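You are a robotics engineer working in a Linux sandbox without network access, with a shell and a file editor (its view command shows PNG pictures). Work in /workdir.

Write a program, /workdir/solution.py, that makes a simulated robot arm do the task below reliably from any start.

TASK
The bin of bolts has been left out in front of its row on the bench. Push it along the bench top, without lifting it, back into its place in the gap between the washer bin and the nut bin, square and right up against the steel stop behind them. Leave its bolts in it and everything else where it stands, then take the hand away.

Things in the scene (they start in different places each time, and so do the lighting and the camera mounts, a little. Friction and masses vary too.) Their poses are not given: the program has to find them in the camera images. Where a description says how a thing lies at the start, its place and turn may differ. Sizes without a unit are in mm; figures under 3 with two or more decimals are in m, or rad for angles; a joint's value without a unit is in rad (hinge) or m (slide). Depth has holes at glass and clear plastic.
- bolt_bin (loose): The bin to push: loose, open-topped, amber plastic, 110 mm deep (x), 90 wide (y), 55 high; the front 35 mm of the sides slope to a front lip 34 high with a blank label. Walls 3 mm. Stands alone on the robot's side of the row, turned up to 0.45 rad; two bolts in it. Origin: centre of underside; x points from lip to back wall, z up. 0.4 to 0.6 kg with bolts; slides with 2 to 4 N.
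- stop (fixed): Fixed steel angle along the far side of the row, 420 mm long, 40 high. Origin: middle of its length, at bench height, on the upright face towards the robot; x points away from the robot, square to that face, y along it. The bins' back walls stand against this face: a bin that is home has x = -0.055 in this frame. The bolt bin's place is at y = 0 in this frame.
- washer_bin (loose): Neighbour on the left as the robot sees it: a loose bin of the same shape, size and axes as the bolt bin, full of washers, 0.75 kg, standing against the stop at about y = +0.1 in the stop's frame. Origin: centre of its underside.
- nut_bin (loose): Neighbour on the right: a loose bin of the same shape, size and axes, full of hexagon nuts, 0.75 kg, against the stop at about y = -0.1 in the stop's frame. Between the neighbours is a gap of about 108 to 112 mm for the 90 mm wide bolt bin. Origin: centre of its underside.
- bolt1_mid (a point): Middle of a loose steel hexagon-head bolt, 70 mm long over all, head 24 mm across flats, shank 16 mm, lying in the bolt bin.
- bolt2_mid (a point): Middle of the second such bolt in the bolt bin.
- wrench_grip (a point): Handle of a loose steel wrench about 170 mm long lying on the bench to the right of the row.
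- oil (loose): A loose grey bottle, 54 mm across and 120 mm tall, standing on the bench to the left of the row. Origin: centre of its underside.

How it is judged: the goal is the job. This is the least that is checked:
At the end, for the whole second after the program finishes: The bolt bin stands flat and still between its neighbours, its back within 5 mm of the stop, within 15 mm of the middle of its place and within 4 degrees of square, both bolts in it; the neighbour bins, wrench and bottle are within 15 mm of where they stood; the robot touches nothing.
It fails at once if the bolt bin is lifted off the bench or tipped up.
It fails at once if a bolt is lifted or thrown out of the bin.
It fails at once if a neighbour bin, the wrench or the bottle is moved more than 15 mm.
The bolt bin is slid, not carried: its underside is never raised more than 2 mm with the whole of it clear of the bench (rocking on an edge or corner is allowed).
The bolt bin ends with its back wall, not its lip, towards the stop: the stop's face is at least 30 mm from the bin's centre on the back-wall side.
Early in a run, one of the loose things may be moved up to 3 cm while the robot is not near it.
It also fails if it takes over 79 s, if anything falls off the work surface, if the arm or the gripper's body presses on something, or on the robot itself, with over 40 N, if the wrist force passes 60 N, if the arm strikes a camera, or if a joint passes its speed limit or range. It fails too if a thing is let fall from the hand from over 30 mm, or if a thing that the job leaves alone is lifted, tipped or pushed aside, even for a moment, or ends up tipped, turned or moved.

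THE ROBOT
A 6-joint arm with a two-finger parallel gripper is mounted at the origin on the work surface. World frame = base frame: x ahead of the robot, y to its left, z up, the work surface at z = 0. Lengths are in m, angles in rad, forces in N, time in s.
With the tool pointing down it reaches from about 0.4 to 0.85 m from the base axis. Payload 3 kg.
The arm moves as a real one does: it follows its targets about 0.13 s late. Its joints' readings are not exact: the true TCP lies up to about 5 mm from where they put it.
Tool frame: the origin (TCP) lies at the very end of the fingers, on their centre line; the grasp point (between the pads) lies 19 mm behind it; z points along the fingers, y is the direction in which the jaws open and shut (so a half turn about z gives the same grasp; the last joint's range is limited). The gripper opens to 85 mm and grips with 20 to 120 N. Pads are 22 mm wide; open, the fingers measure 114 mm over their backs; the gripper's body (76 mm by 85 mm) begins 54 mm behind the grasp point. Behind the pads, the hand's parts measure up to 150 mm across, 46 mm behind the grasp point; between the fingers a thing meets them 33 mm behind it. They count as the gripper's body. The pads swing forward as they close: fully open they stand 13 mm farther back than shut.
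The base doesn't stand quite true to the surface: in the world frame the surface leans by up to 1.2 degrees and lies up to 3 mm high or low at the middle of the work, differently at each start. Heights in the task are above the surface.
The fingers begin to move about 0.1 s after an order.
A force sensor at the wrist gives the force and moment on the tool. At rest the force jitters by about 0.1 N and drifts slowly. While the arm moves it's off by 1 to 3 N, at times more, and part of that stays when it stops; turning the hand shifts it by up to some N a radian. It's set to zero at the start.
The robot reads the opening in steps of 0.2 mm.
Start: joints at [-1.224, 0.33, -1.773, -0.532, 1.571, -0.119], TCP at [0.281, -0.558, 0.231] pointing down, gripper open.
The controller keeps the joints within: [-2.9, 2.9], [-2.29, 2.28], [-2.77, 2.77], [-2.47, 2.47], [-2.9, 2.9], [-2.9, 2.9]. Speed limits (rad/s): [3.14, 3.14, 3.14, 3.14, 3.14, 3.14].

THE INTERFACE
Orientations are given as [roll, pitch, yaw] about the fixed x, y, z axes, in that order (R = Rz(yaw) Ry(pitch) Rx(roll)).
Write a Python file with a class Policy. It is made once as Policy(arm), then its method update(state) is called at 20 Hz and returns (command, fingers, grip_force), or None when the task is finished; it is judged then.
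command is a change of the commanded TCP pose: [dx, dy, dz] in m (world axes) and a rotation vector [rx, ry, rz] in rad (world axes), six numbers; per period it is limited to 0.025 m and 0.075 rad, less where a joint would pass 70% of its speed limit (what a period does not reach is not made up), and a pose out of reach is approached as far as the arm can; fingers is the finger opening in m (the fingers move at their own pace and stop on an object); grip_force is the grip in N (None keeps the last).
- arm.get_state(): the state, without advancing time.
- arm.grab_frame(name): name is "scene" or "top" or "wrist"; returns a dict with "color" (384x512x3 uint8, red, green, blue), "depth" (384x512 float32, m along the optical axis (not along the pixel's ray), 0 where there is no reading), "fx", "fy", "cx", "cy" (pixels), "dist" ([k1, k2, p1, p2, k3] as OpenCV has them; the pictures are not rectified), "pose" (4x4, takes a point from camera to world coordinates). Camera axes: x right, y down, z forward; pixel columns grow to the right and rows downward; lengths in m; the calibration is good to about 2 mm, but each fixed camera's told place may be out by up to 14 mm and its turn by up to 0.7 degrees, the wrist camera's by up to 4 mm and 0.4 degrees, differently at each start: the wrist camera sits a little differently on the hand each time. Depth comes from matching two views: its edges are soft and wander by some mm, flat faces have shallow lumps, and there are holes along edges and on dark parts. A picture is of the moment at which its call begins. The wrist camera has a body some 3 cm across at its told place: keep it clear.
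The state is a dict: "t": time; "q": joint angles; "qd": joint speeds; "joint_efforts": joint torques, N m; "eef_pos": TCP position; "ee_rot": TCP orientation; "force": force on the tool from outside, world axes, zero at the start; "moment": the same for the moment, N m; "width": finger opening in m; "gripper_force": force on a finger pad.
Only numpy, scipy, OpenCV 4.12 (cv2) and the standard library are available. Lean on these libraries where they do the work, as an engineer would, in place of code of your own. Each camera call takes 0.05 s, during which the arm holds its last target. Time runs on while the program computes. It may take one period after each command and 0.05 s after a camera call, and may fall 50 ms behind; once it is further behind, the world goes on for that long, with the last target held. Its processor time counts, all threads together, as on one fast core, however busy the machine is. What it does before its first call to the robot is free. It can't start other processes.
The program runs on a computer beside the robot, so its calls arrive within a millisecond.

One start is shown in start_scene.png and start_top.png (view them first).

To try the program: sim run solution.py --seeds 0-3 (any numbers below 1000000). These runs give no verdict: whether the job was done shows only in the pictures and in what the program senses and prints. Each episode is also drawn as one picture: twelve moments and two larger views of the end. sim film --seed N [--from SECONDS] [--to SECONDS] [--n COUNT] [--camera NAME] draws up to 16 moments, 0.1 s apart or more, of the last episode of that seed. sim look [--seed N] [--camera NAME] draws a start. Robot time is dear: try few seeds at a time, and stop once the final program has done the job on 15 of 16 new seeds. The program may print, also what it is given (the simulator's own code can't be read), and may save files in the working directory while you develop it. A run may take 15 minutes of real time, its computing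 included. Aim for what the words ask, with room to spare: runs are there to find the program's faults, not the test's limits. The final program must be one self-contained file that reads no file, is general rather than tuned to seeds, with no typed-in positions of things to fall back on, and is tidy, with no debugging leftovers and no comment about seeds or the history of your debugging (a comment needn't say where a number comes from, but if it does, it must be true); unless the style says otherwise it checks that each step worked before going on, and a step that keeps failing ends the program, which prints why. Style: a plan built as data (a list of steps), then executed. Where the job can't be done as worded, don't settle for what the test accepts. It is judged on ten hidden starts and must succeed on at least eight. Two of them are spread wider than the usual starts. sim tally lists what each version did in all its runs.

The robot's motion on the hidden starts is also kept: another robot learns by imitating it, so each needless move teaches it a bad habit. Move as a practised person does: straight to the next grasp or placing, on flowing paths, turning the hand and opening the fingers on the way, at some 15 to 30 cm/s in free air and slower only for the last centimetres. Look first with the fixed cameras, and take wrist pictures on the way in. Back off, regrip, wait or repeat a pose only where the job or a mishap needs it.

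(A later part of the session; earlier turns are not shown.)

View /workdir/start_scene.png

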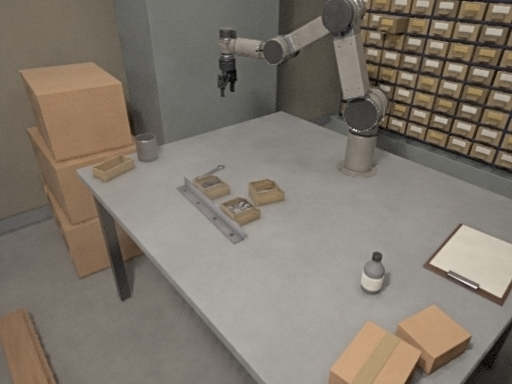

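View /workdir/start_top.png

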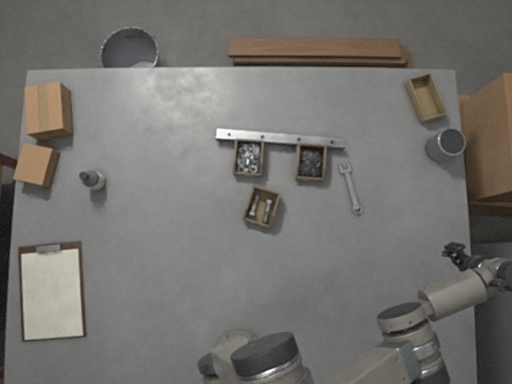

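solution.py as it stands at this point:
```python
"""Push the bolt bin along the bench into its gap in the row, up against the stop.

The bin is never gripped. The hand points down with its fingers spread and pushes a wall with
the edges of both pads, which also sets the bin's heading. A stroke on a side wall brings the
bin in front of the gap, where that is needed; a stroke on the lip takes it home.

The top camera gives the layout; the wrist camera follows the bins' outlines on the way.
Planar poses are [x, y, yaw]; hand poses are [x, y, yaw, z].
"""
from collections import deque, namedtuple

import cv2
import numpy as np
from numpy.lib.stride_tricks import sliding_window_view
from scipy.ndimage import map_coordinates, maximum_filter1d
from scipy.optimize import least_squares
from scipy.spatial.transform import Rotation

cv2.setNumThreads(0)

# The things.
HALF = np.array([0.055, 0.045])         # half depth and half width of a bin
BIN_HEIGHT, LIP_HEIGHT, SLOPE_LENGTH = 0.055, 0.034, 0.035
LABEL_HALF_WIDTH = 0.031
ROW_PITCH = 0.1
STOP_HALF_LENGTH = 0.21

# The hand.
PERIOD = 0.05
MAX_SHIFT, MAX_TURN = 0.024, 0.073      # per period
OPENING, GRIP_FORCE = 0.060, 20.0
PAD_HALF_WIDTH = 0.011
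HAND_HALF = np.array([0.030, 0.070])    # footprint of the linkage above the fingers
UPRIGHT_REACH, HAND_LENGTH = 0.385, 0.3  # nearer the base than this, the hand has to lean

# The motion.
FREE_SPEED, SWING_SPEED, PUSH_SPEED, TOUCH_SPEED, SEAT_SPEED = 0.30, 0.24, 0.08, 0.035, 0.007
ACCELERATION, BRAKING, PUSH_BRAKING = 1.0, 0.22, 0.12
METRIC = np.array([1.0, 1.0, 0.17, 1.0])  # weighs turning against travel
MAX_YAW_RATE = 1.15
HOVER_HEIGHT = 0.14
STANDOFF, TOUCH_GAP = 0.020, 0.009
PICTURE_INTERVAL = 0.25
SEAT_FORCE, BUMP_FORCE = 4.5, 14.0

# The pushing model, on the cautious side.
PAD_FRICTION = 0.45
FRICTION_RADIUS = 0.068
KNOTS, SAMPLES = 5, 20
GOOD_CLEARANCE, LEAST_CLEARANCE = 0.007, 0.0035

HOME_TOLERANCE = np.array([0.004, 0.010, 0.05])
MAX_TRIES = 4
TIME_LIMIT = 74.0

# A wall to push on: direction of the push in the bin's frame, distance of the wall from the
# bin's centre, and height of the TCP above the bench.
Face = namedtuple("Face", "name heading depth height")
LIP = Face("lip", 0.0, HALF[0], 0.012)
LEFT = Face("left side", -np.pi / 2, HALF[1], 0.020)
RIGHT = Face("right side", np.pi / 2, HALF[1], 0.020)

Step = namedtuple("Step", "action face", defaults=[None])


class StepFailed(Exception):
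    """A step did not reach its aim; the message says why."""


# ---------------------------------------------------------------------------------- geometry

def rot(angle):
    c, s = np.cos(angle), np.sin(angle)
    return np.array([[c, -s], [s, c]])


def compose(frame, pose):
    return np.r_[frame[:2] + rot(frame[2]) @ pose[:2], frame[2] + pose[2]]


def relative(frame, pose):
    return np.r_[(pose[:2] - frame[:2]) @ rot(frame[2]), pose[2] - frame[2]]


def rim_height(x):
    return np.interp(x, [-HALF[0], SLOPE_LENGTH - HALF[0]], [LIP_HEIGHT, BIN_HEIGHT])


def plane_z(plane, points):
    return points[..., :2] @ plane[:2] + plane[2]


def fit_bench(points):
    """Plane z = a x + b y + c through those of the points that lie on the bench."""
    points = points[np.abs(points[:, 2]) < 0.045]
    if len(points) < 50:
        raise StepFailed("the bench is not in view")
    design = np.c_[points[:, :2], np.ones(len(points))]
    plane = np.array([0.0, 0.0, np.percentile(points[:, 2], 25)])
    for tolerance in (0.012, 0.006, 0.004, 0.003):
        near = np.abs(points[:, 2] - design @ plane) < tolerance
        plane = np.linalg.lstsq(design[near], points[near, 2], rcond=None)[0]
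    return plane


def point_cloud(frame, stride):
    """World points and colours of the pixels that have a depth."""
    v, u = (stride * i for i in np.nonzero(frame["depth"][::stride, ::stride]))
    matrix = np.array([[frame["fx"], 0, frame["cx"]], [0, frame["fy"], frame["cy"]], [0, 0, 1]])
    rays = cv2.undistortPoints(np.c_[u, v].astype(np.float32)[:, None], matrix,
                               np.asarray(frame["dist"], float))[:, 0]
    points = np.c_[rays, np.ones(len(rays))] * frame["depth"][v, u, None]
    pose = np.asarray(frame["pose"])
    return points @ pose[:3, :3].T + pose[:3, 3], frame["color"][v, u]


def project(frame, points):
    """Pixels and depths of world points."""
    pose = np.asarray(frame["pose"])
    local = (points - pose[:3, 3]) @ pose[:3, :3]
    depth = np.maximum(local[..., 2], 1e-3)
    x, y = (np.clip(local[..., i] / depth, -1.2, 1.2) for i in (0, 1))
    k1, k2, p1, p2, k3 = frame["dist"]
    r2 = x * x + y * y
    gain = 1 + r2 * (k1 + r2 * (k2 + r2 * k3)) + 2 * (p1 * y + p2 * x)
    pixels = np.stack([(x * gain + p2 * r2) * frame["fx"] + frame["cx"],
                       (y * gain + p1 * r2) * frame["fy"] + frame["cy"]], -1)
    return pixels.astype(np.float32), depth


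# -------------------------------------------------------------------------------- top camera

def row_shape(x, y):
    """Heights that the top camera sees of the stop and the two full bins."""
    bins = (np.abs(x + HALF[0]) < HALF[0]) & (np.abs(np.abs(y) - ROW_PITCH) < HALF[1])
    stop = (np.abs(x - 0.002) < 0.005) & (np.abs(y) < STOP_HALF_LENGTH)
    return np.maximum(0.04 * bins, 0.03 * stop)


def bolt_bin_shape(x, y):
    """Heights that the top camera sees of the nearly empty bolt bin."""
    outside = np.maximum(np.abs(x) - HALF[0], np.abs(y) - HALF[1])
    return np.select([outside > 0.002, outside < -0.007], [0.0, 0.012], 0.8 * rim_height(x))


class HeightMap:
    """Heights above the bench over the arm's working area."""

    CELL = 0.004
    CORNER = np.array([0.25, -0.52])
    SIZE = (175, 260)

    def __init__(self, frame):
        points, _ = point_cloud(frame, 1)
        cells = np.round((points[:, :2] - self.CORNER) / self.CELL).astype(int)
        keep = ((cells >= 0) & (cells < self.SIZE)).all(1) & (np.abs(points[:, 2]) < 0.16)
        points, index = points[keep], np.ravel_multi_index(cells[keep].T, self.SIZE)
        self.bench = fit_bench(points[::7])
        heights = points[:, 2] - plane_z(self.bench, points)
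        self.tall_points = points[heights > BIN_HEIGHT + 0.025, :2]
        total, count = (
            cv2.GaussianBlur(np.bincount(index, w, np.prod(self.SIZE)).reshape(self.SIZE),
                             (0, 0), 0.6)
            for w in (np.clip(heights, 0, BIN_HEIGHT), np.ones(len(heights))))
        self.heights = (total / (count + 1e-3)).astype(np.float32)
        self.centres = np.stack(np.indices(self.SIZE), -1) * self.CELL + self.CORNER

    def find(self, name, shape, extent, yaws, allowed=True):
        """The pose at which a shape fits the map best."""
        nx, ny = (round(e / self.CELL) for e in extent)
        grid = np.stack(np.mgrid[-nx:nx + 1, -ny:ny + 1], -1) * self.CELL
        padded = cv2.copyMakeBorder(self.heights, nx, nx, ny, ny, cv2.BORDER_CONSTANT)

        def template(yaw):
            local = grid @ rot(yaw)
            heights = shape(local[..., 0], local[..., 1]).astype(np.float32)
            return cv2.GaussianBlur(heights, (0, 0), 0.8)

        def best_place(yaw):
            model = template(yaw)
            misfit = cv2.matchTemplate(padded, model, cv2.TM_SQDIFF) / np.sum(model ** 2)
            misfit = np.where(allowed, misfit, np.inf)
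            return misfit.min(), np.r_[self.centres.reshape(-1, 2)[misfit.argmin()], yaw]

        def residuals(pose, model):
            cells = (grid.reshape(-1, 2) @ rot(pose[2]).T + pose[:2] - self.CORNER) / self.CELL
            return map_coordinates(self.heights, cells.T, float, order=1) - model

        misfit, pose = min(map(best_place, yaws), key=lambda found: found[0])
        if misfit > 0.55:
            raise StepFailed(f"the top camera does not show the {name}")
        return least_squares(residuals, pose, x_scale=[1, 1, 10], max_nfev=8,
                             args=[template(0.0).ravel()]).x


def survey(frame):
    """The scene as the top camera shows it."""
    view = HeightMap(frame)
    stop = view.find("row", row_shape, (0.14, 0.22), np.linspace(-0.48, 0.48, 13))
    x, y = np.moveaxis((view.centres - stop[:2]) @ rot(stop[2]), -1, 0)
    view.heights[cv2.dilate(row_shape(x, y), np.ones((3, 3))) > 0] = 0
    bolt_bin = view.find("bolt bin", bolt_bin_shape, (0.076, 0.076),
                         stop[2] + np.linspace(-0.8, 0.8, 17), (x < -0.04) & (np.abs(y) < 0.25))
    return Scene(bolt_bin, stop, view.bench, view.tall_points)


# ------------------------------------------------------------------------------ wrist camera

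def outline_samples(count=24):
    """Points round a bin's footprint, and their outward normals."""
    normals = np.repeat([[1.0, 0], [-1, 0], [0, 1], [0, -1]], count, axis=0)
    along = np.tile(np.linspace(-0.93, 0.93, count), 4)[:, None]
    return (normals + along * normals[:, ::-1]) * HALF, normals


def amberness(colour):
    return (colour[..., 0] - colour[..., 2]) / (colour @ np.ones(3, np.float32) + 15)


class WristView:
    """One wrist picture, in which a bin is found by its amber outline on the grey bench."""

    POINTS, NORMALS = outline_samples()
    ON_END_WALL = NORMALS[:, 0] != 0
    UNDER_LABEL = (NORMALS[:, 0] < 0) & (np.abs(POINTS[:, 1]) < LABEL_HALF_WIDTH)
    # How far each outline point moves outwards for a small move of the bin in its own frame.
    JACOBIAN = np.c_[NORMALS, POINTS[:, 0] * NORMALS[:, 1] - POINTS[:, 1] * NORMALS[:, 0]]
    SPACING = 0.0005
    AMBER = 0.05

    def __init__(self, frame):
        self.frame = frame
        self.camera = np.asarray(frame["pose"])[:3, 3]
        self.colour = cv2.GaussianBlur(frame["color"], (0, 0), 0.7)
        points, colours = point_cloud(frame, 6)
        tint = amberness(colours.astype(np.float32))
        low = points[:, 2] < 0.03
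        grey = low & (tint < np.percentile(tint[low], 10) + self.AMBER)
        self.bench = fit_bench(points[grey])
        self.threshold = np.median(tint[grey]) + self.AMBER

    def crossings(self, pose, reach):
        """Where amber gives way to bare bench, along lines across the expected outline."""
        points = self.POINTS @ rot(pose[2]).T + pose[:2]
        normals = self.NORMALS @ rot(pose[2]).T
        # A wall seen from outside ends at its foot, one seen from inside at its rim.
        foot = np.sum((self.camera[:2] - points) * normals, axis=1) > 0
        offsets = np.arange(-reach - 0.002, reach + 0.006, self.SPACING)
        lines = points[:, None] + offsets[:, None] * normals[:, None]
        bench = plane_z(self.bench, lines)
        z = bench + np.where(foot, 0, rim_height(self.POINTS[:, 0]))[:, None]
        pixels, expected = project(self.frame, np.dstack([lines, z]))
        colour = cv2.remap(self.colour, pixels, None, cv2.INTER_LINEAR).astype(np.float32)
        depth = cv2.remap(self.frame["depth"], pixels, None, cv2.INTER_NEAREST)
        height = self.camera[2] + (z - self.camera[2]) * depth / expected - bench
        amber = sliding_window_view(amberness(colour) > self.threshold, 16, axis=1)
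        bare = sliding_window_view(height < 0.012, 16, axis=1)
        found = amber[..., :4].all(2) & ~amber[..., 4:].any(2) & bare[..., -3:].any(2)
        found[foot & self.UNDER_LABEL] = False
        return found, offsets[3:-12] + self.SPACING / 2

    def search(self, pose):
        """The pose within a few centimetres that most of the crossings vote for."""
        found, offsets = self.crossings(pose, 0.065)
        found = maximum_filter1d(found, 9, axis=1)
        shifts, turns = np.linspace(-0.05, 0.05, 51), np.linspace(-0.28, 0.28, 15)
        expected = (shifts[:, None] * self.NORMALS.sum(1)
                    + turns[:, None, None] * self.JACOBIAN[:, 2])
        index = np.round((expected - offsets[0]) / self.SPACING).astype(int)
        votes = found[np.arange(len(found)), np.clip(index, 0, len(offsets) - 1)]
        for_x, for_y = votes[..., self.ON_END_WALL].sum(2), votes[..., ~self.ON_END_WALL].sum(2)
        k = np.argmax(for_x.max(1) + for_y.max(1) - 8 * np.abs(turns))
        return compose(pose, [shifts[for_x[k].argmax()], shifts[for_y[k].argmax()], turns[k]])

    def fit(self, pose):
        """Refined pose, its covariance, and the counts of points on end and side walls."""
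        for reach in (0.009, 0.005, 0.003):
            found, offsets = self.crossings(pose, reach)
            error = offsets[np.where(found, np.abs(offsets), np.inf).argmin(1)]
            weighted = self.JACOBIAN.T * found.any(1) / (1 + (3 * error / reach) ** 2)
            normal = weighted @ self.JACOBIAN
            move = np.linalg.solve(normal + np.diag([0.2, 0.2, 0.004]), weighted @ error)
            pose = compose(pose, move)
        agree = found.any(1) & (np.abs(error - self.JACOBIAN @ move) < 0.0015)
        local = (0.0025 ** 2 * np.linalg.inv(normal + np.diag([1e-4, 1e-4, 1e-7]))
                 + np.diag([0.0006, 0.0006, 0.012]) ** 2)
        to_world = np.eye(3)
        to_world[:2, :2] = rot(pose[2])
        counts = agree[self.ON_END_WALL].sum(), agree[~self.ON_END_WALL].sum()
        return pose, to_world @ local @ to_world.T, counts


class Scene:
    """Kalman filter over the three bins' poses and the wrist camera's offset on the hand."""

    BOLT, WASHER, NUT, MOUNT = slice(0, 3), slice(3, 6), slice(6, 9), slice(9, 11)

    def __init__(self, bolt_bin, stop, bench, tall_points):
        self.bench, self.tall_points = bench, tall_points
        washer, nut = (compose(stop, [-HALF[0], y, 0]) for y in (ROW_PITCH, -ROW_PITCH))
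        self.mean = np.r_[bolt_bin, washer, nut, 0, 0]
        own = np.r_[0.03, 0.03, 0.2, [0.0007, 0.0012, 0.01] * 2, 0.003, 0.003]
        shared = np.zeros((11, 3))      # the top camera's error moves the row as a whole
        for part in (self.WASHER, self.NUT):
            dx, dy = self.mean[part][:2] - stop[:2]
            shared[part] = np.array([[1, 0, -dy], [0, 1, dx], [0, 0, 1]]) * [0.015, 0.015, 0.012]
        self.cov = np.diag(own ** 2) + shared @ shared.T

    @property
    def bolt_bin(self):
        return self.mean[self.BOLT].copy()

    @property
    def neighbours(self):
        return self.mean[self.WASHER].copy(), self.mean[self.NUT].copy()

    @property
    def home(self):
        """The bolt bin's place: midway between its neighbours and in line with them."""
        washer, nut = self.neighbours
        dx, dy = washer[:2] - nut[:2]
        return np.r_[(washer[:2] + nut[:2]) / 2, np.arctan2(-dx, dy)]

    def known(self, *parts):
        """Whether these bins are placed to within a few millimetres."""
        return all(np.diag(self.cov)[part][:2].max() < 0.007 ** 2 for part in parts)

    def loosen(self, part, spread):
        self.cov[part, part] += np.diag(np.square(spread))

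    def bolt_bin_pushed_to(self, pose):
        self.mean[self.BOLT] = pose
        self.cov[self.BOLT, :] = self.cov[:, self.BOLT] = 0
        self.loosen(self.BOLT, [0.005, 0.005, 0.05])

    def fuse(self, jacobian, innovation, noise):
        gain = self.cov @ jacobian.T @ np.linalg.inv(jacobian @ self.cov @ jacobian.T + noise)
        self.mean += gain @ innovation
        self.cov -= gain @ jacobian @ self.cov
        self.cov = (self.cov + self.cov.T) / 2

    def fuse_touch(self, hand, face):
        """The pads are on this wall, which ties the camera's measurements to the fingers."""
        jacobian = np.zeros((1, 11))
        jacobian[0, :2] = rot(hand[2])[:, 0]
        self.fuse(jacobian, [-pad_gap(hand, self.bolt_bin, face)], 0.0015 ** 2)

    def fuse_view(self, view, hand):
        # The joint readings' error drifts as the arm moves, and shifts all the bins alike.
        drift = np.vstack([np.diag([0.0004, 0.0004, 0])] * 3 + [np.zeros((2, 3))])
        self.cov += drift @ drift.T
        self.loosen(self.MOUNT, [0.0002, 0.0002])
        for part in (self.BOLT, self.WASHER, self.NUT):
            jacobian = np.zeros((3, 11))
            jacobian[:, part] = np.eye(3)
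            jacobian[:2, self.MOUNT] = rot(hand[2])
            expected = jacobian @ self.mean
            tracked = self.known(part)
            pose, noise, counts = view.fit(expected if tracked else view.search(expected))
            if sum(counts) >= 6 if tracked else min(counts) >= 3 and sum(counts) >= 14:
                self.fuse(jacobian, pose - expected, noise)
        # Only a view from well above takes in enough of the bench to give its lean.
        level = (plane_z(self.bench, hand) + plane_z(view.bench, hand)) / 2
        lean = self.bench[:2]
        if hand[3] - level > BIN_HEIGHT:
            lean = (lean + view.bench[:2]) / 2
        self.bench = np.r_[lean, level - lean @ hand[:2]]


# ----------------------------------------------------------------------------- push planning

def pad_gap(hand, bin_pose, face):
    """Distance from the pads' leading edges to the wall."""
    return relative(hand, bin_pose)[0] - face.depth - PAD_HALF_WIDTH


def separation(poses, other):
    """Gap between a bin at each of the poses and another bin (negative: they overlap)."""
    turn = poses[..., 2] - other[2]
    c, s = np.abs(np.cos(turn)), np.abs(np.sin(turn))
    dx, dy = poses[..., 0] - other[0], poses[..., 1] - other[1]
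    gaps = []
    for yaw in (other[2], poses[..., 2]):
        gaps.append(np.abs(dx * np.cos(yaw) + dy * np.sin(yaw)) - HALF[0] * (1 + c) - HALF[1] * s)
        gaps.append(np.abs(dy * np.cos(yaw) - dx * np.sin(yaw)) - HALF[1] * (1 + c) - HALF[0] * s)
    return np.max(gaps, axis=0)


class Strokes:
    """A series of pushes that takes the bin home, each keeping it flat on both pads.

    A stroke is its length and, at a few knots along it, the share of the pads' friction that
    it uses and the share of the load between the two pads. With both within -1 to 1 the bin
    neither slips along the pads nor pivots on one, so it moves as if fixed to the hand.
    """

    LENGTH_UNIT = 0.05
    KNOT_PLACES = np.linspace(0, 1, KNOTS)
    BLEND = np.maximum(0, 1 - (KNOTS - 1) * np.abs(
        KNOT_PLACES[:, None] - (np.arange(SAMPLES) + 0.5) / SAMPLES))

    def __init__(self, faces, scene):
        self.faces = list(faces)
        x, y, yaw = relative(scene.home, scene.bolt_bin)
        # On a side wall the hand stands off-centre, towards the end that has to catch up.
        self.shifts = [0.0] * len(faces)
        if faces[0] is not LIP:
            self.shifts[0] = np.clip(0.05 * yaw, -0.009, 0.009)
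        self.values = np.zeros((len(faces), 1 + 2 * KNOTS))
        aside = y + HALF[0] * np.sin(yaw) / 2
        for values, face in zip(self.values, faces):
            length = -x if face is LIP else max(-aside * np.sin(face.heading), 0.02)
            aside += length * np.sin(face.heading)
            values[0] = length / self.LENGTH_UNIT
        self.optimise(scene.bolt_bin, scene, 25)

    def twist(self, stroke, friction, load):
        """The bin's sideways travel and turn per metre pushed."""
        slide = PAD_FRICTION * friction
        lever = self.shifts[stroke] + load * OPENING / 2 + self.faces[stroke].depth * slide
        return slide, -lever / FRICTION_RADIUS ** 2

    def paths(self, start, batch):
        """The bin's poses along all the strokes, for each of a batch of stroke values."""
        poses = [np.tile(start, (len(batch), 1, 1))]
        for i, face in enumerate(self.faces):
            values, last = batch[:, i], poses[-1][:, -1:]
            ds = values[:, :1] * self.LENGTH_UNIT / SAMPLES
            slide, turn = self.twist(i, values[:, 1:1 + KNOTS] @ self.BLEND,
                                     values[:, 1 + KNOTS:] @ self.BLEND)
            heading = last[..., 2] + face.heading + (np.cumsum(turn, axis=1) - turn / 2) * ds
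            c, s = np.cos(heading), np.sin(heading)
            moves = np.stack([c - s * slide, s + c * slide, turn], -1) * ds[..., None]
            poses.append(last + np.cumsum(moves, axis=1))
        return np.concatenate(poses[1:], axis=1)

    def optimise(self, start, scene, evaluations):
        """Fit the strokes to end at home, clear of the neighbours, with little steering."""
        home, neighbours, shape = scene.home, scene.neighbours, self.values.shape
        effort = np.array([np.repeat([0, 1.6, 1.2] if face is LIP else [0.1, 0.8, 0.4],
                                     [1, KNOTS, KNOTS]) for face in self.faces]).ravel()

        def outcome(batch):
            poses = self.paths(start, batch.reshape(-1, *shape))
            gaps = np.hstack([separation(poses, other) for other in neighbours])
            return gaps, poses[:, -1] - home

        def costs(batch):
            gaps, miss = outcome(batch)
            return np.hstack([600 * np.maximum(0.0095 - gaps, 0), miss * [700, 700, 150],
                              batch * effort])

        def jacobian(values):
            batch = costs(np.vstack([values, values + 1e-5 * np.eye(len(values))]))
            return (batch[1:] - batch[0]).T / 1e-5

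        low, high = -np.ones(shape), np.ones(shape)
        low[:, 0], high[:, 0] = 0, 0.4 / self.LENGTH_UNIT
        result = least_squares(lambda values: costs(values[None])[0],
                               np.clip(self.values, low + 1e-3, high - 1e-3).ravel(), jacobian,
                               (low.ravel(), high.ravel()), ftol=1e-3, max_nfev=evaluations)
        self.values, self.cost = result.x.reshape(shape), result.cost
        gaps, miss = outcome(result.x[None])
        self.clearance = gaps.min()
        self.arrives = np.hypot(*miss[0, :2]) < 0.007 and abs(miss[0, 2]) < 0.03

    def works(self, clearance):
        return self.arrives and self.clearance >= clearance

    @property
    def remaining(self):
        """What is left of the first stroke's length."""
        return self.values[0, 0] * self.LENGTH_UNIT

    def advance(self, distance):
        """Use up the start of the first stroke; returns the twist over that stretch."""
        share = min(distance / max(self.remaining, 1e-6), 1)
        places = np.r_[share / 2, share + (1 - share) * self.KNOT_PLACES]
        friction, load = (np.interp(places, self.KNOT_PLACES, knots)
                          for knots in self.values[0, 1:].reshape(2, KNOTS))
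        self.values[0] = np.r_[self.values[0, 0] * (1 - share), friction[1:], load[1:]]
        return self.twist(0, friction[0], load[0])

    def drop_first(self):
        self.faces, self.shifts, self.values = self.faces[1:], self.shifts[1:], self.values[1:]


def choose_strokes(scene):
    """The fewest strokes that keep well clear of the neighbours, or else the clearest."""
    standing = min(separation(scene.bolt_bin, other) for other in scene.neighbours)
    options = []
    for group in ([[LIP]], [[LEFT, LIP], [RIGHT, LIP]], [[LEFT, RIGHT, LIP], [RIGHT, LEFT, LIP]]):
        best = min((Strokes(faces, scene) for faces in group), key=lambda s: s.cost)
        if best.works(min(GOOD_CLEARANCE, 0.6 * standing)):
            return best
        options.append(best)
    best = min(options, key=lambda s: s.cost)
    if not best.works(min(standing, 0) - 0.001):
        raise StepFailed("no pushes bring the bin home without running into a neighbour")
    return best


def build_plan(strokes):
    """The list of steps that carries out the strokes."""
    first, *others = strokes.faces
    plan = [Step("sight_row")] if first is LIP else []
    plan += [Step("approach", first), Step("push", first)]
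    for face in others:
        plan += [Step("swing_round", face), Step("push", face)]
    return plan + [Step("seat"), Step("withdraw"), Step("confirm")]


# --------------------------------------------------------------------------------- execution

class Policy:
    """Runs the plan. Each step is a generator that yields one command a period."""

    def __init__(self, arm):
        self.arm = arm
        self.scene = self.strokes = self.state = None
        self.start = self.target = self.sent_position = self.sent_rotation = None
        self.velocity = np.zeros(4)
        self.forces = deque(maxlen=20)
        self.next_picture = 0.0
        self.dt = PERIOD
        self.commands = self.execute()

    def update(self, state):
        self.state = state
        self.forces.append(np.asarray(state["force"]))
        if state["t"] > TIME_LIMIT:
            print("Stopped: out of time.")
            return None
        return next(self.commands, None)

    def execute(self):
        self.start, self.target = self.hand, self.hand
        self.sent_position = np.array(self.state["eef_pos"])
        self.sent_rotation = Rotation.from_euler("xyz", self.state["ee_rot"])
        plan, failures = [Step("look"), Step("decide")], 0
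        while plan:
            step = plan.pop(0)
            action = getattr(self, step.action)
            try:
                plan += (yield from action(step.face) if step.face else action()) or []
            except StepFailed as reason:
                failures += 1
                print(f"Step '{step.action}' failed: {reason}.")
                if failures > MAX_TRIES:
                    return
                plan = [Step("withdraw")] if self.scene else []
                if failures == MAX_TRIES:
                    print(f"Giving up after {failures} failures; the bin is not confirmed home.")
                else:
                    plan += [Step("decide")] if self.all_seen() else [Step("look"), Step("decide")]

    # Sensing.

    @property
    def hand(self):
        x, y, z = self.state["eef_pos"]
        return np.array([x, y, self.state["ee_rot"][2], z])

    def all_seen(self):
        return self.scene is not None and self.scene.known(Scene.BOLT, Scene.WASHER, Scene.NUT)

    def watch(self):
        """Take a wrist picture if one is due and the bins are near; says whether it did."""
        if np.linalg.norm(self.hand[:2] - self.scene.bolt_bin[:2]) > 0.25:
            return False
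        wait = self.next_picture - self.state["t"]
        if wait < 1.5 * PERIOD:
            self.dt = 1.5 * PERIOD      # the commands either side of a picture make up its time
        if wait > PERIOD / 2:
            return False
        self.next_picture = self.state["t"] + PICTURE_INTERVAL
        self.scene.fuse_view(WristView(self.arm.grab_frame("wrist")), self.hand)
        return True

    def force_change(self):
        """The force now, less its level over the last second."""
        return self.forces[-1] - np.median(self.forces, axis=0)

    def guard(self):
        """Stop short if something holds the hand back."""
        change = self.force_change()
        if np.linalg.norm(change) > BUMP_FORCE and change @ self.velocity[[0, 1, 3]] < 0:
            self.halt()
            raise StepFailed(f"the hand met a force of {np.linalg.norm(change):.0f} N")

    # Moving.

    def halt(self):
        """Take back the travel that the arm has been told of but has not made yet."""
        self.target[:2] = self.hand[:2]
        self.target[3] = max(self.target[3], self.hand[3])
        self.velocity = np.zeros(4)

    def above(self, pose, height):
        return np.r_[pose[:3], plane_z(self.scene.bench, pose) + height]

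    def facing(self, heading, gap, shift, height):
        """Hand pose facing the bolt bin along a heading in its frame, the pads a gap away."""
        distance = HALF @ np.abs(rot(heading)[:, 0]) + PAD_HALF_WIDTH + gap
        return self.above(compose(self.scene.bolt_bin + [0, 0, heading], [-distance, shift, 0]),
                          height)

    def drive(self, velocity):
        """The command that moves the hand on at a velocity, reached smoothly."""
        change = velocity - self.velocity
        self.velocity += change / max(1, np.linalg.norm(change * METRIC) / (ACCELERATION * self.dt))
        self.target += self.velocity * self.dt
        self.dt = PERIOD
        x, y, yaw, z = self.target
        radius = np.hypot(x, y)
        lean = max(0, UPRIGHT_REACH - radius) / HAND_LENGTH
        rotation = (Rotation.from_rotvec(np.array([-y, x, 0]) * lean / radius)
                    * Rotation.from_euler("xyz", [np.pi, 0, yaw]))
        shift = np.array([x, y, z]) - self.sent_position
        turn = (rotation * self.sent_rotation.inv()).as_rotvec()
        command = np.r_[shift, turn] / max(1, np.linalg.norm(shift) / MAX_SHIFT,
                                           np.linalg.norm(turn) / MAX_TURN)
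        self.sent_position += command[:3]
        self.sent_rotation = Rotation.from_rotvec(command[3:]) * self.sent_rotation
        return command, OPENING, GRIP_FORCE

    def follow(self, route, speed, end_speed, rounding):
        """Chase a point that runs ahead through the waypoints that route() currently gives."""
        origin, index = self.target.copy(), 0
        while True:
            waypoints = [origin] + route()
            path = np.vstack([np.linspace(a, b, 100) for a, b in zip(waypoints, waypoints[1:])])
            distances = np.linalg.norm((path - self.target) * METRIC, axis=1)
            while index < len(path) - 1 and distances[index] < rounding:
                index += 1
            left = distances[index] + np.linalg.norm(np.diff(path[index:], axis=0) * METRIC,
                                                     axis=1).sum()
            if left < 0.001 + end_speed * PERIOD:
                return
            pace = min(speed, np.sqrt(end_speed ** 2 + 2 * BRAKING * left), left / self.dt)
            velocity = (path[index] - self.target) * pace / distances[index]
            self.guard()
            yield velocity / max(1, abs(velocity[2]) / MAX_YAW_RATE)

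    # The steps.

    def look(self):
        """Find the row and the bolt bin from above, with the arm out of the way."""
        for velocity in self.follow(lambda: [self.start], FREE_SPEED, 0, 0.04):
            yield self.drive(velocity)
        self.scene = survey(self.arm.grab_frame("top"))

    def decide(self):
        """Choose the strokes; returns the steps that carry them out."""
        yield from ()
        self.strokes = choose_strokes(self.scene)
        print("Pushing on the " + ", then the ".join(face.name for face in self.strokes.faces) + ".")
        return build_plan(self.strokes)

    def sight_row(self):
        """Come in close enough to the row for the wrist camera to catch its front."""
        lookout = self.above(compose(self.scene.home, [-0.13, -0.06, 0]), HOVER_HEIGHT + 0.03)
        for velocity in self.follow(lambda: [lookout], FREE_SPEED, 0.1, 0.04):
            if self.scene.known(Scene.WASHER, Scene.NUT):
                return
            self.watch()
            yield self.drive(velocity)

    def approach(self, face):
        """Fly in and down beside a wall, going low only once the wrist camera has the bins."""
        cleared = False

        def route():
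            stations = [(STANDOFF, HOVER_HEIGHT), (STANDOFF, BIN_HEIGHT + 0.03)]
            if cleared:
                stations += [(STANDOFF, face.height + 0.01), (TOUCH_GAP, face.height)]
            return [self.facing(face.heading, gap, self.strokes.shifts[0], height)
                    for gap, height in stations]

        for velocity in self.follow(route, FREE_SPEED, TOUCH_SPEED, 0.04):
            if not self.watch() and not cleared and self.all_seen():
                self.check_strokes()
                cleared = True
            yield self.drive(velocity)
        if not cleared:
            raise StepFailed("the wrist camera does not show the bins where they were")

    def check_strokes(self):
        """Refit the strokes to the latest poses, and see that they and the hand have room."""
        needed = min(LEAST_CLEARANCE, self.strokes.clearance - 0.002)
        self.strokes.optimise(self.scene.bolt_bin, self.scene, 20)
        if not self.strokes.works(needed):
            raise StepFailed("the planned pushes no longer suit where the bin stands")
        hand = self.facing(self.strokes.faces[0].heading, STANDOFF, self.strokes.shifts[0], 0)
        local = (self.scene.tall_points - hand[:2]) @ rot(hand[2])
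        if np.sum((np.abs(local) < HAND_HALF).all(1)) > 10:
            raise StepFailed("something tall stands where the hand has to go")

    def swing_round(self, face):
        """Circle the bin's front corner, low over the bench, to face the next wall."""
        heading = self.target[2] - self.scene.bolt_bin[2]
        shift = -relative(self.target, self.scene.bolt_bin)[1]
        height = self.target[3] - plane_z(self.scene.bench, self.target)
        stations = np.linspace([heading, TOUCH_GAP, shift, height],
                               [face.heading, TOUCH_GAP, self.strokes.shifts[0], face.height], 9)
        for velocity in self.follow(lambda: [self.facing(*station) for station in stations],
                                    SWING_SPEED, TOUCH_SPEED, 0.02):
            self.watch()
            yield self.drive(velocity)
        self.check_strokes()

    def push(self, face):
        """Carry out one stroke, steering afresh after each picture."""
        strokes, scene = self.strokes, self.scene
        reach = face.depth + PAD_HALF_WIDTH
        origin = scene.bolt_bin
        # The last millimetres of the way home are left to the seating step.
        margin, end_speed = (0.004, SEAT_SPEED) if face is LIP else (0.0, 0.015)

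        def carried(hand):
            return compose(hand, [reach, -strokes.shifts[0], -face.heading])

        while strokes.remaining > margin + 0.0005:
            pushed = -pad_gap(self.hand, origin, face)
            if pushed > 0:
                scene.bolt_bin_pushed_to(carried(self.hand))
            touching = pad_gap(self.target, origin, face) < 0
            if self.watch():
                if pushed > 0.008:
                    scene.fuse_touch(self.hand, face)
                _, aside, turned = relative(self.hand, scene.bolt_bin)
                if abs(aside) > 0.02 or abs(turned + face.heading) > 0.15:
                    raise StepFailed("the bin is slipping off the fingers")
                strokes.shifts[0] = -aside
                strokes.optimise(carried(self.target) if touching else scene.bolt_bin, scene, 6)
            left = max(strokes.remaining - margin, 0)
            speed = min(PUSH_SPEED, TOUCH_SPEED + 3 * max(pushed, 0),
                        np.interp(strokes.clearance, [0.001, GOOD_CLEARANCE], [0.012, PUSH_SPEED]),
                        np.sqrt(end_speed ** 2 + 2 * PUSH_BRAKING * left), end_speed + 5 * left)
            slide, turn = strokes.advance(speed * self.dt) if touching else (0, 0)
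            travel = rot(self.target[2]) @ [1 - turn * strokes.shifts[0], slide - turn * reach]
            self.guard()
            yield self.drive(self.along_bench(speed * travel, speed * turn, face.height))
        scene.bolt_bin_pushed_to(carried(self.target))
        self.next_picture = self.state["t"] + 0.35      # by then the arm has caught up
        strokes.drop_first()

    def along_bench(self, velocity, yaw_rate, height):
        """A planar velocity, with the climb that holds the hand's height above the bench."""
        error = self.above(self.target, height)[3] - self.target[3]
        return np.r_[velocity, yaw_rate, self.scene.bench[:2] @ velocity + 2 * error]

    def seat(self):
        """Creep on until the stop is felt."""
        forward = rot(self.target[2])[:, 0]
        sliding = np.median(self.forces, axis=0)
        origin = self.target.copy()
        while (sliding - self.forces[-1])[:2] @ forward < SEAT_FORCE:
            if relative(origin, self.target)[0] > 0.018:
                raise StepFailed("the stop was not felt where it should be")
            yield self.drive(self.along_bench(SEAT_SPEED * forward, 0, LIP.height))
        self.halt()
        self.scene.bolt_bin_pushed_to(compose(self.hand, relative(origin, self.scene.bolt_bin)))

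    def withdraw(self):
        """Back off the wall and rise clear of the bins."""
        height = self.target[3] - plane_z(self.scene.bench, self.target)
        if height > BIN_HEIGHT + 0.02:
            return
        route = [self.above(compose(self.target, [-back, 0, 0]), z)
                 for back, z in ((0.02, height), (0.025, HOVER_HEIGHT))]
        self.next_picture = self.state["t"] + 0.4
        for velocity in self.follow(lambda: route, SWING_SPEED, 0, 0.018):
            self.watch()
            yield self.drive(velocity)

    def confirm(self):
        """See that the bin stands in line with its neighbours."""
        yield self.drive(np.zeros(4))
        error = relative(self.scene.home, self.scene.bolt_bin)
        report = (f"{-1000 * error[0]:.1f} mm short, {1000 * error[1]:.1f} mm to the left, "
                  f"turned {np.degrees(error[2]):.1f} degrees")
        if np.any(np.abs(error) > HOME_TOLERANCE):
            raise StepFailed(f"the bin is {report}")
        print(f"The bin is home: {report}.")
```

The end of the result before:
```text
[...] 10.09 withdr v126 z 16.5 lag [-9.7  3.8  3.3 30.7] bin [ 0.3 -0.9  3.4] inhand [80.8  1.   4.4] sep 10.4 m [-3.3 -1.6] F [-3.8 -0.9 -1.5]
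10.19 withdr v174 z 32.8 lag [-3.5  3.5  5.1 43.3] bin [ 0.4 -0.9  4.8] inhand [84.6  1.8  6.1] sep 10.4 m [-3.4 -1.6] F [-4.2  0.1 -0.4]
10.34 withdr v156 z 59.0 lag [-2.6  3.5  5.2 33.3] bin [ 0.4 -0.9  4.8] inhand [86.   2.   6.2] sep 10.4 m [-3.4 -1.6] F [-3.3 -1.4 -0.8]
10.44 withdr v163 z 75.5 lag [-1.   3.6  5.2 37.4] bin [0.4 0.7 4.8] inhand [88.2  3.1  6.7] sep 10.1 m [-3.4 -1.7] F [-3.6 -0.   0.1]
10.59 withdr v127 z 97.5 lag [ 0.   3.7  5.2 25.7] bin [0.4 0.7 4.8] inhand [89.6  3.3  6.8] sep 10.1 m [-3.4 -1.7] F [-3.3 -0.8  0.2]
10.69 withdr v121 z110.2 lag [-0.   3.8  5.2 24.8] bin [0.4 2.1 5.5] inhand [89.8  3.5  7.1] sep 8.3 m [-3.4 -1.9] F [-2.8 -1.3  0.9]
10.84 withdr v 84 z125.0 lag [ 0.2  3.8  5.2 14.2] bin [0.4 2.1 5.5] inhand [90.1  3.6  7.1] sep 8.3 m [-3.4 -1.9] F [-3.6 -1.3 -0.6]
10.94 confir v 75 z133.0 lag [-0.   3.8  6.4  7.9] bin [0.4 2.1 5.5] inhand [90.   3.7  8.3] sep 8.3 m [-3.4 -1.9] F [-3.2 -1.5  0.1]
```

```bash
cd /workdir; cat > ov.py <<'E'
from solution import *
import pickle,sys
def draw(f,m):
    v=WristView(f);im=f['color'][...,::-1].copy()
    am=amberness(v.colour.astype('f4'))>v.threshold;im[am]=(im[am]*[.8,1,1.15]).clip(0,255)
    for k in range(3):
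        pose=m[3*k:3*k+3].copy();pose[:2]+=rot(f['yaw'])@m[9:]
        fd,off=v.crossings(pose,.009);e=off[np.where(fd,abs(off),9).argmin(1)]
        p=v.POINTS@rot(pose[2]).T+pose[:2];n=v.NORMALS@rot(pose[2]).T;foot=((v.camera[:2]-p)*n).sum(1)>0
        z=plane_z(v.bench,p)+np.where(foot,0,rim_height(v.POINTS[:,0]))
        for q in project(f,np.c_[p,z])[0]:cv2.circle(im,(int(q[0]),int(q[1])),1,(0,255,0),-1)
        for q in project(f,np.c_[p+n*e[:,None],z])[0][fd.any(1)]:cv2.circle(im,(int(q[0]),int(q[1])),2,(255,0,0),-1)
    return im
if __name__=='__main__':
  log,fr=pickle.load(open(f'data/r{sys.argv[1]}.pkl','rb'));o=[]
  for t in map(float,sys.argv[2:]):
    n,st,f=min(fr[1:],key=lambda r:abs(r[1]['t']-t));f['yaw']=st['ee_rot'][2]
    m=min(log,key=lambda r:abs(r[0]['t']-st['t']))[3];o.append(draw(f,m))
  cv2.imwrite('pics/a.png',np.vstack([np.hstack(o[i:i+3]) for i in range(0,len(o),3)]))
E
python3 ov.py 15117 7.84 8.09 8.34 8.59 8.84 10.19 10.44 10.69 20
```

View /workdir/pics/a.png

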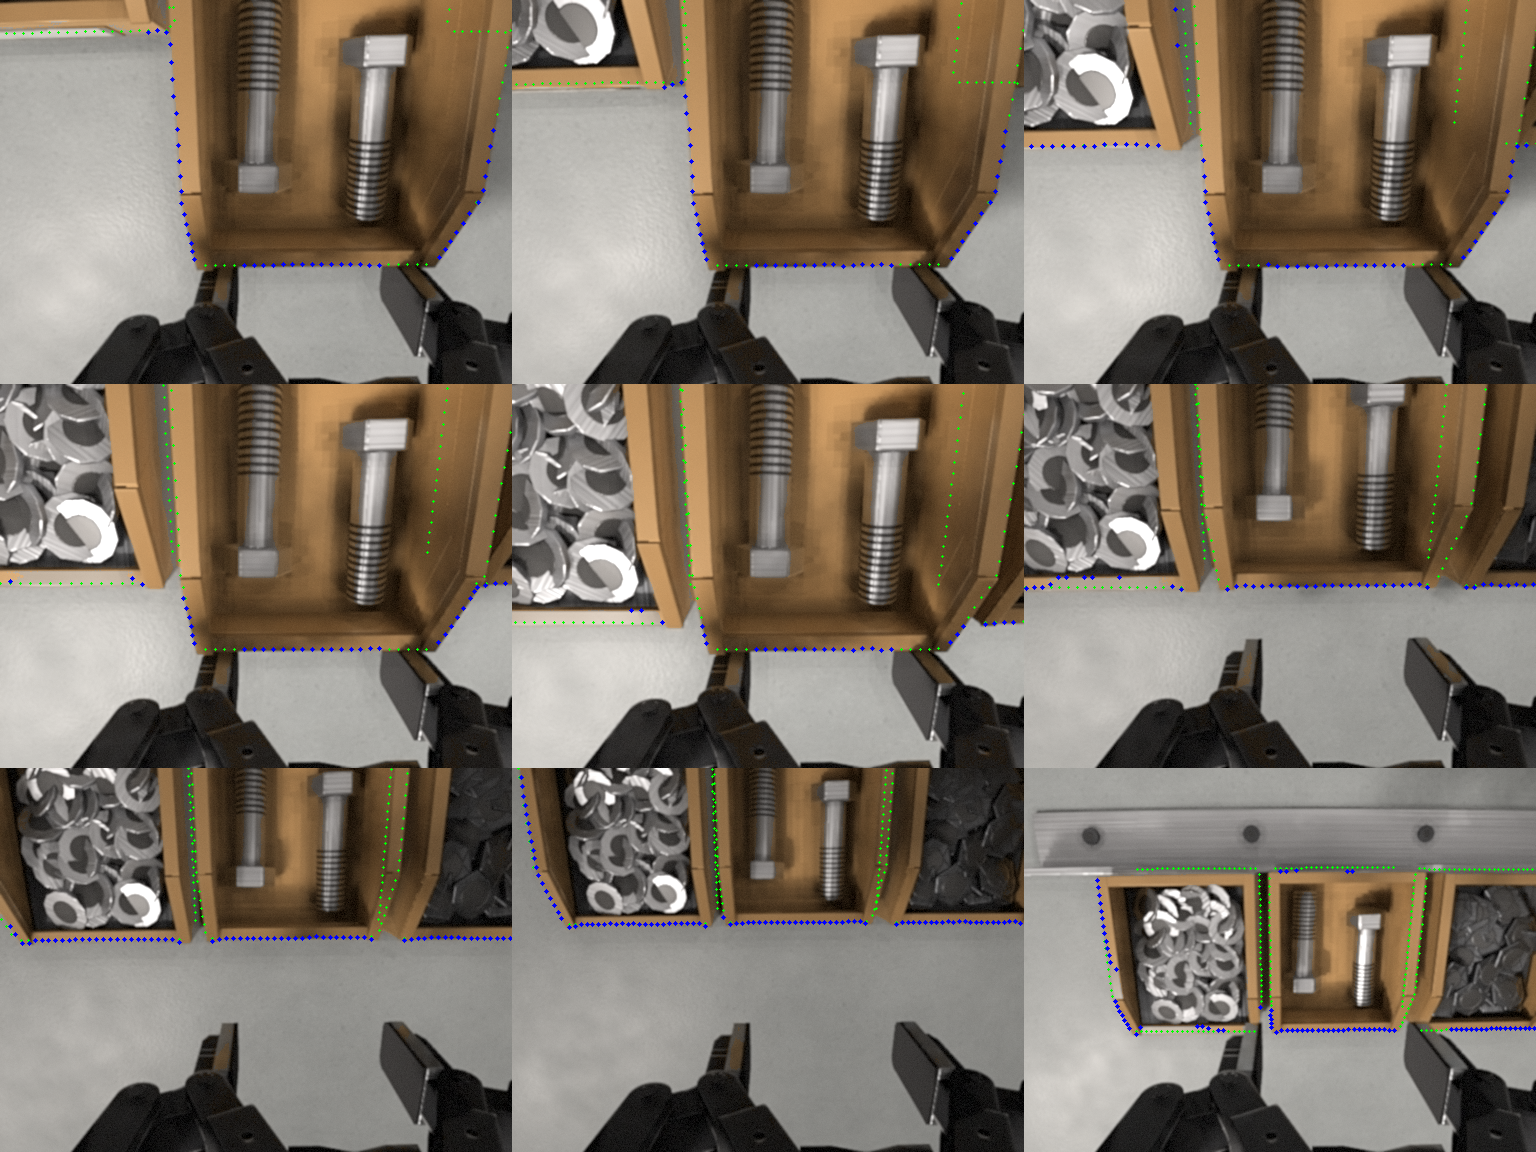

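```bash
cd /workdir; cat > ed.py <<'E'
import re
s=open('solution.py').read()
def R(a,b):
    global s
    assert s.count(a)==1,(s.count(a),a); s=s.replace(a,b)
R('''def outline_samples(count=24):
    """Points round a bin's footprint, and their outward normals."""''','''def outline_samples(count=32):
    """Points round a bin's footprint, closer towards the corners, and their outward normals."""''')
R("np.tile(np.linspace(-0.93, 0.93, count), 4)","np.tile(np.sin(np.linspace(-1.25, 1.25, count)), 4)")
R("    AMBER = 0.05\n","    AMBER = 0.05\n    LEAST_PER_WALL = 6\n")
a=s.index("    def fit(self, pose):");b=s.index("class Scene:")
s=s[:a]+'''    def fit(self, pose):
        """Refine a pose; a wall counts only if enough of its points agree."""
        for reach in (0.009, 0.005, 0.003, 0.0015):
            found, offsets = self.crossings(pose, reach)
            error = offsets[np.where(found, np.abs(offsets), np.inf).argmin(1)]
            seen = found.any(1).reshape(4, -1)
            walls = seen.sum(1) >= self.LEAST_PER_WALL
            weights = (seen & walls[:, None]).ravel() / (1 + (2 * error / reach) ** 2)
            normal = self.JACOBIAN.T * weights @ self.JACOBIAN
            pose = compose(pose, np.linalg.solve(normal + np.diag([0.2, 0.2, 0.004]),
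                                                 self.JACOBIAN.T @ (weights * error)))
        local = (0.003 ** 2 * np.linalg.inv(normal + np.diag([1e-4, 1e-4, 1e-7]))
                 + np.diag([0.0006, 0.0006, 0.012]) ** 2)
        to_world = np.eye(3)
        to_world[:2, :2] = rot(pose[2])
        complete = walls[:2].any() and walls[2:].any() and seen[walls].sum() >= 18
        return Sighting(pose, to_world @ local @ to_world.T, complete)


'''+s[b:]
R('''Step = namedtuple(''','''# A bin's pose in one picture; it is complete if both an end wall and a side wall showed.
Sighting = namedtuple("Sighting", "pose covariance complete")

Step = namedtuple(''')
R('''        gain = self.cov @ jacobian.T @ np.linalg.inv(jacobian @ self.cov @ jacobian.T + noise)
''','''        """Kalman update, in which an improbable measurement counts for less."""
        weight = np.linalg.inv(jacobian @ self.cov @ jacobian.T + noise)
        gain = self.cov @ jacobian.T @ weight / max(1, innovation @ weight @ innovation / 6)
''')
R("def fuse_view(self, view, hand):\n",'''def fuse_view(self, view, hand, search):
        """Take in a wrist picture; with search, bins that are not as expected are looked for."""
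''')
a=s.index("            tracked = self.known(part)");b=s.index("        # Only a view from well")
s=s[:a]+'''            sighting = view.fit(view.search(expected)) if search else None
            if not (sighting and sighting.complete):
                if not self.known(part):
                    continue
                sighting = view.fit(expected)
            elif self.known(part) and np.linalg.norm((sighting.pose - expected)[:2]) > 0.008:
                self.loosen(part, self.MOVED)
            self.fuse(jacobian, sighting.pose - expected, sighting.covariance)
'''+s[b:]
R("slice(9, 11)\n","slice(9, 11)\n    MOVED = [0.03, 0.03, 0.2]           # spread of the pose of a bin that someone may have moved\n")
R("np.r_[0.03, 0.03, 0.2, [0.0007","np.r_[self.MOVED, [0.0007")
R("def watch(self):","def watch(self, interval=0.25, search=False):")
R("+ PICTURE_INTERVAL","+ interval");R("PICTURE_INTERVAL = 0.25\n","")
R('"wrist")), self.hand)','"wrist")), self.hand, search)')
R('''                return
            self.watch()''','''                return
            self.watch(search=True)''')
R("        cleared = False\n","        checked = None      # where the bin stood, seen from home, when the strokes were checked\n")
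R("            if cleared:","            if checked is not None:")
R('''            if not self.watch() and not cleared and self.all_seen():
                self.check_strokes()
                cleared = True
''','''            if not self.watch(search=True) and self.all_seen():
                place = relative(self.scene.home, self.scene.bolt_bin)[:2]
                if checked is None or np.linalg.norm(place - checked) > 0.004:
                    self.check_strokes()
                    checked = place
''')
R("if not cleared:","if checked is None:")
R("if not self.strokes.works(needed):","if not self.strokes.works(needed) or self.strokes.remaining < 0.002:")
R('''0.02):
            self.watch()''','''0.02):
            self.watch(0.35, search=True)''')
R('''0.018):
            self.watch()''','''0.018):
            self.watch(0.35)''')
R('''        # The last millimetres of the way home are left to the seating step.
''','''        # The last millimetres of the way home are left to the seating step; a side stroke
        # runs a little over, as the arm rounds off the turn that follows it.
''')
R("(0.004, SEAT_SPEED) if face is LIP else (0.0, 0.015)","(0.003, SEAT_SPEED) if face is LIP else (0.0, 0.015)")
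R('''        # The last millimetres of the way home are left to the seating step; a side stroke
        # runs a little over, as the arm rounds off the turn that follows it.
''','''        # The last millimetres of the way home are left to the seating step.
''')
R("0.035, 0.007","0.035, 0.006")
open('solution.py','w').write(s)
E
python3 ed.py
cat > summ.py <<'E'
from ov import *
np.set_printoptions(precision=1,suppress=True,linewidth=190)
o=[]
for k in sys.argv[1:]:
    log,fr=pickle.load(open(f'data/r{k}.pkl','rb'))
    P=[r for r in log if r[2]=='push'];S=[r for r in log if r[2]=='seat']
    sep=min(min(separation(r[3][:3],r[3][3:6]),separation(r[3][:3],r[3][6:9])) for r in P)
    print(k,'bin0',log[0][3][:2]*1e3,'top',log[0][4]*1e3,'wrist',P[0][4]*1e3,'rowshift',(P[0][3]-log[0][3])[3:5]*1e3,'minsep %.1f'%(sep*1e3),'seat n',len(S),'mount',log[-1][3][9:]*1e3,'pitch %.1f'%(1e3*np.linalg.norm(log[-1][3][3:5]-log[-1][3][6:8])),'minz %.1f'%(1e3*min(r[0]['eef_pos'][2]-r[6] for r in log)),'q3 %.2f'%min(r[0]['q'][2] for r in log))
    o.append(fr[-1][2]['color'][:300,:,::-1])
while len(o)%3:o.append(o[0]*0)
cv2.imwrite('pics/a.png',np.vstack([np.hstack(o[i:i+3]) for i in range(0,len(o),3)]))
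E
cat solution.py wrap.txt > dev.py; sim run dev.py --seeds 3-8 | tee out.txt; python3 summ.py $(awk '/^ *log /{print $2}' out.txt)
```

View /workdir/pics/a.png

```text
seed 3: ran (13.07 s, 0.12 s of it while the program computed)
  peaks (forces smoothed over 0.04 s; joint_speed as a share of its limit): {'wrist_N': 15.72, 'joint_speed': 0.49}
  printed:
    Pushing on the left side, then the lip.
    The bin is home: -0.3 mm short, -1.3 mm to the left, turned 0.1 degrees.
    done at 10.675
    log 88376
seed 4: ran (13.46 s, 0.16 s of it while the program computed)
  peaks (forces smoothed over 0.04 s; joint_speed as a share of its limit): {'wrist_N': 21.04, 'joint_speed': 0.47}
  printed:
    Pushing on the left side, then the lip.
    The bin is home: -0.5 mm short, -3.3 mm to the left, turned 0.3 degrees.
    done at 11.0083
    log 13059
seed 5: ran (14.24 s, 0.09 s of it while the program computed)
  peaks (forces smoothed over 0.04 s; joint_speed as a share of its limit): {'wrist_N': 17.08, 'joint_speed': 0.46}
  printed:
    Pushing on the left side, then the lip.
    The bin is home: -1.1 mm short, 0.1 mm to the left, turned -0.0 degrees.
    done at 11.8917
    log 82467
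seed 6: ran (14.0 s, 0.1 s of it while the program computed)
  peaks (forces smoothed over 0.04 s; joint_speed as a share of its limit): {'wrist_N': 16.76, 'joint_speed': 0.48}
  printed:
    Pushing on the left side, then the lip.
    The bin is home: -0.1 mm short, -0.5 mm to the left, turned 0.2 degrees.
    done at 11.6
    log 94933
seed 7: ran (10.3 s, 0.05 s of it while the program computed)
  peaks (forces smoothed over 0.04 s; joint_speed as a share of its limit): {'wrist_N': 13.05, 'joint_speed': 0.52}
  printed:
    Pushing on the lip.
    The bin is home: -0.2 mm short, -1.3 mm to the left, turned 0.3 degrees.
    done at 7.9
    log 67134
seed 8: ran (13.59 s, 0.09 s of it while the program computed)
  peaks (forces smoothed over 0.04 s; joint_speed as a share of its limit): {'wrist_N': 18.2, 'joint_speed': 0.47}
  printed:
    Pushing on the right side, then the lip.
    The bin is home: -0.6 mm short, -1.7 mm to the left, turned 0.4 degrees.
    done at 11.1917
    log 84547
seed 3 drawn, picture: /workdir/pics/film_13_3.png
seed 4 drawn, picture: /workdir/pics/film_13_4.png
seed 5 drawn, picture: /workdir/pics/film_13_5.png
seed 6 drawn, picture: /workdir/pics/film_13_6.png
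seed 7 drawn, picture: /workdir/pics/film_13_7.png
seed 8 drawn, picture: /workdir/pics/film_13_8.png
6 run
88376 bin0 [495.7  13. ] top [-147.8   12.7  429.5] wrist [-150.1   13.5  400.1] rowshift [-9.7 11.9] minsep 8.9 seat n 15 mount [-1.7 -1.4] pitch 201.1 minz 9.3 q3 -2.63
13059 bin0 [530.    4.8] top [-146.8   44.4  -90.2] wrist [-147.9   43.3 -117.8] rowshift [-3.6  4.9] minsep 7.6 seat n 17 mount [ 0.1 -0.1] pitch 199.7 minz 9.9 q3 -2.54
82467 bin0 [495.6 217. ] top [-148.2   73.9  286.9] wrist [-149.1   71.5  305.7] rowshift [-12.6  -3.5] minsep 7.5 seat n 18 mount [ 1.5 -2.5] pitch 199.1 minz 10.3 q3 -2.54
94933 bin0 [447.5 116.4] top [-160.4   77.   252.2] wrist [-159.1   72.8  254.8] rowshift [-7.2  7. ] minsep 9.8 seat n 14 mount [-1.5 -2. ] pitch 201.1 minz 10.1 q3 -2.73
67134 bin0 [447.6  47.6] top [-154.9   -5.3   77.8] wrist [-154.7   -8.    40. ] rowshift [-2.6  3.5] minsep 5.7 seat n 14 mount [-2.5  0.4] pitch 201.1 minz 10.5 q3 -2.74
84547 bin0 [510.   72.1] top [-153.5  -44.6  -43.7] wrist [-153.7  -44.5  -68.4] rowshift [-3.2  5.4] minsep 9.0 seat n 15 mount [-2.6  0.8] pitch 201.3 minz 10.1 q3 -2.55
```

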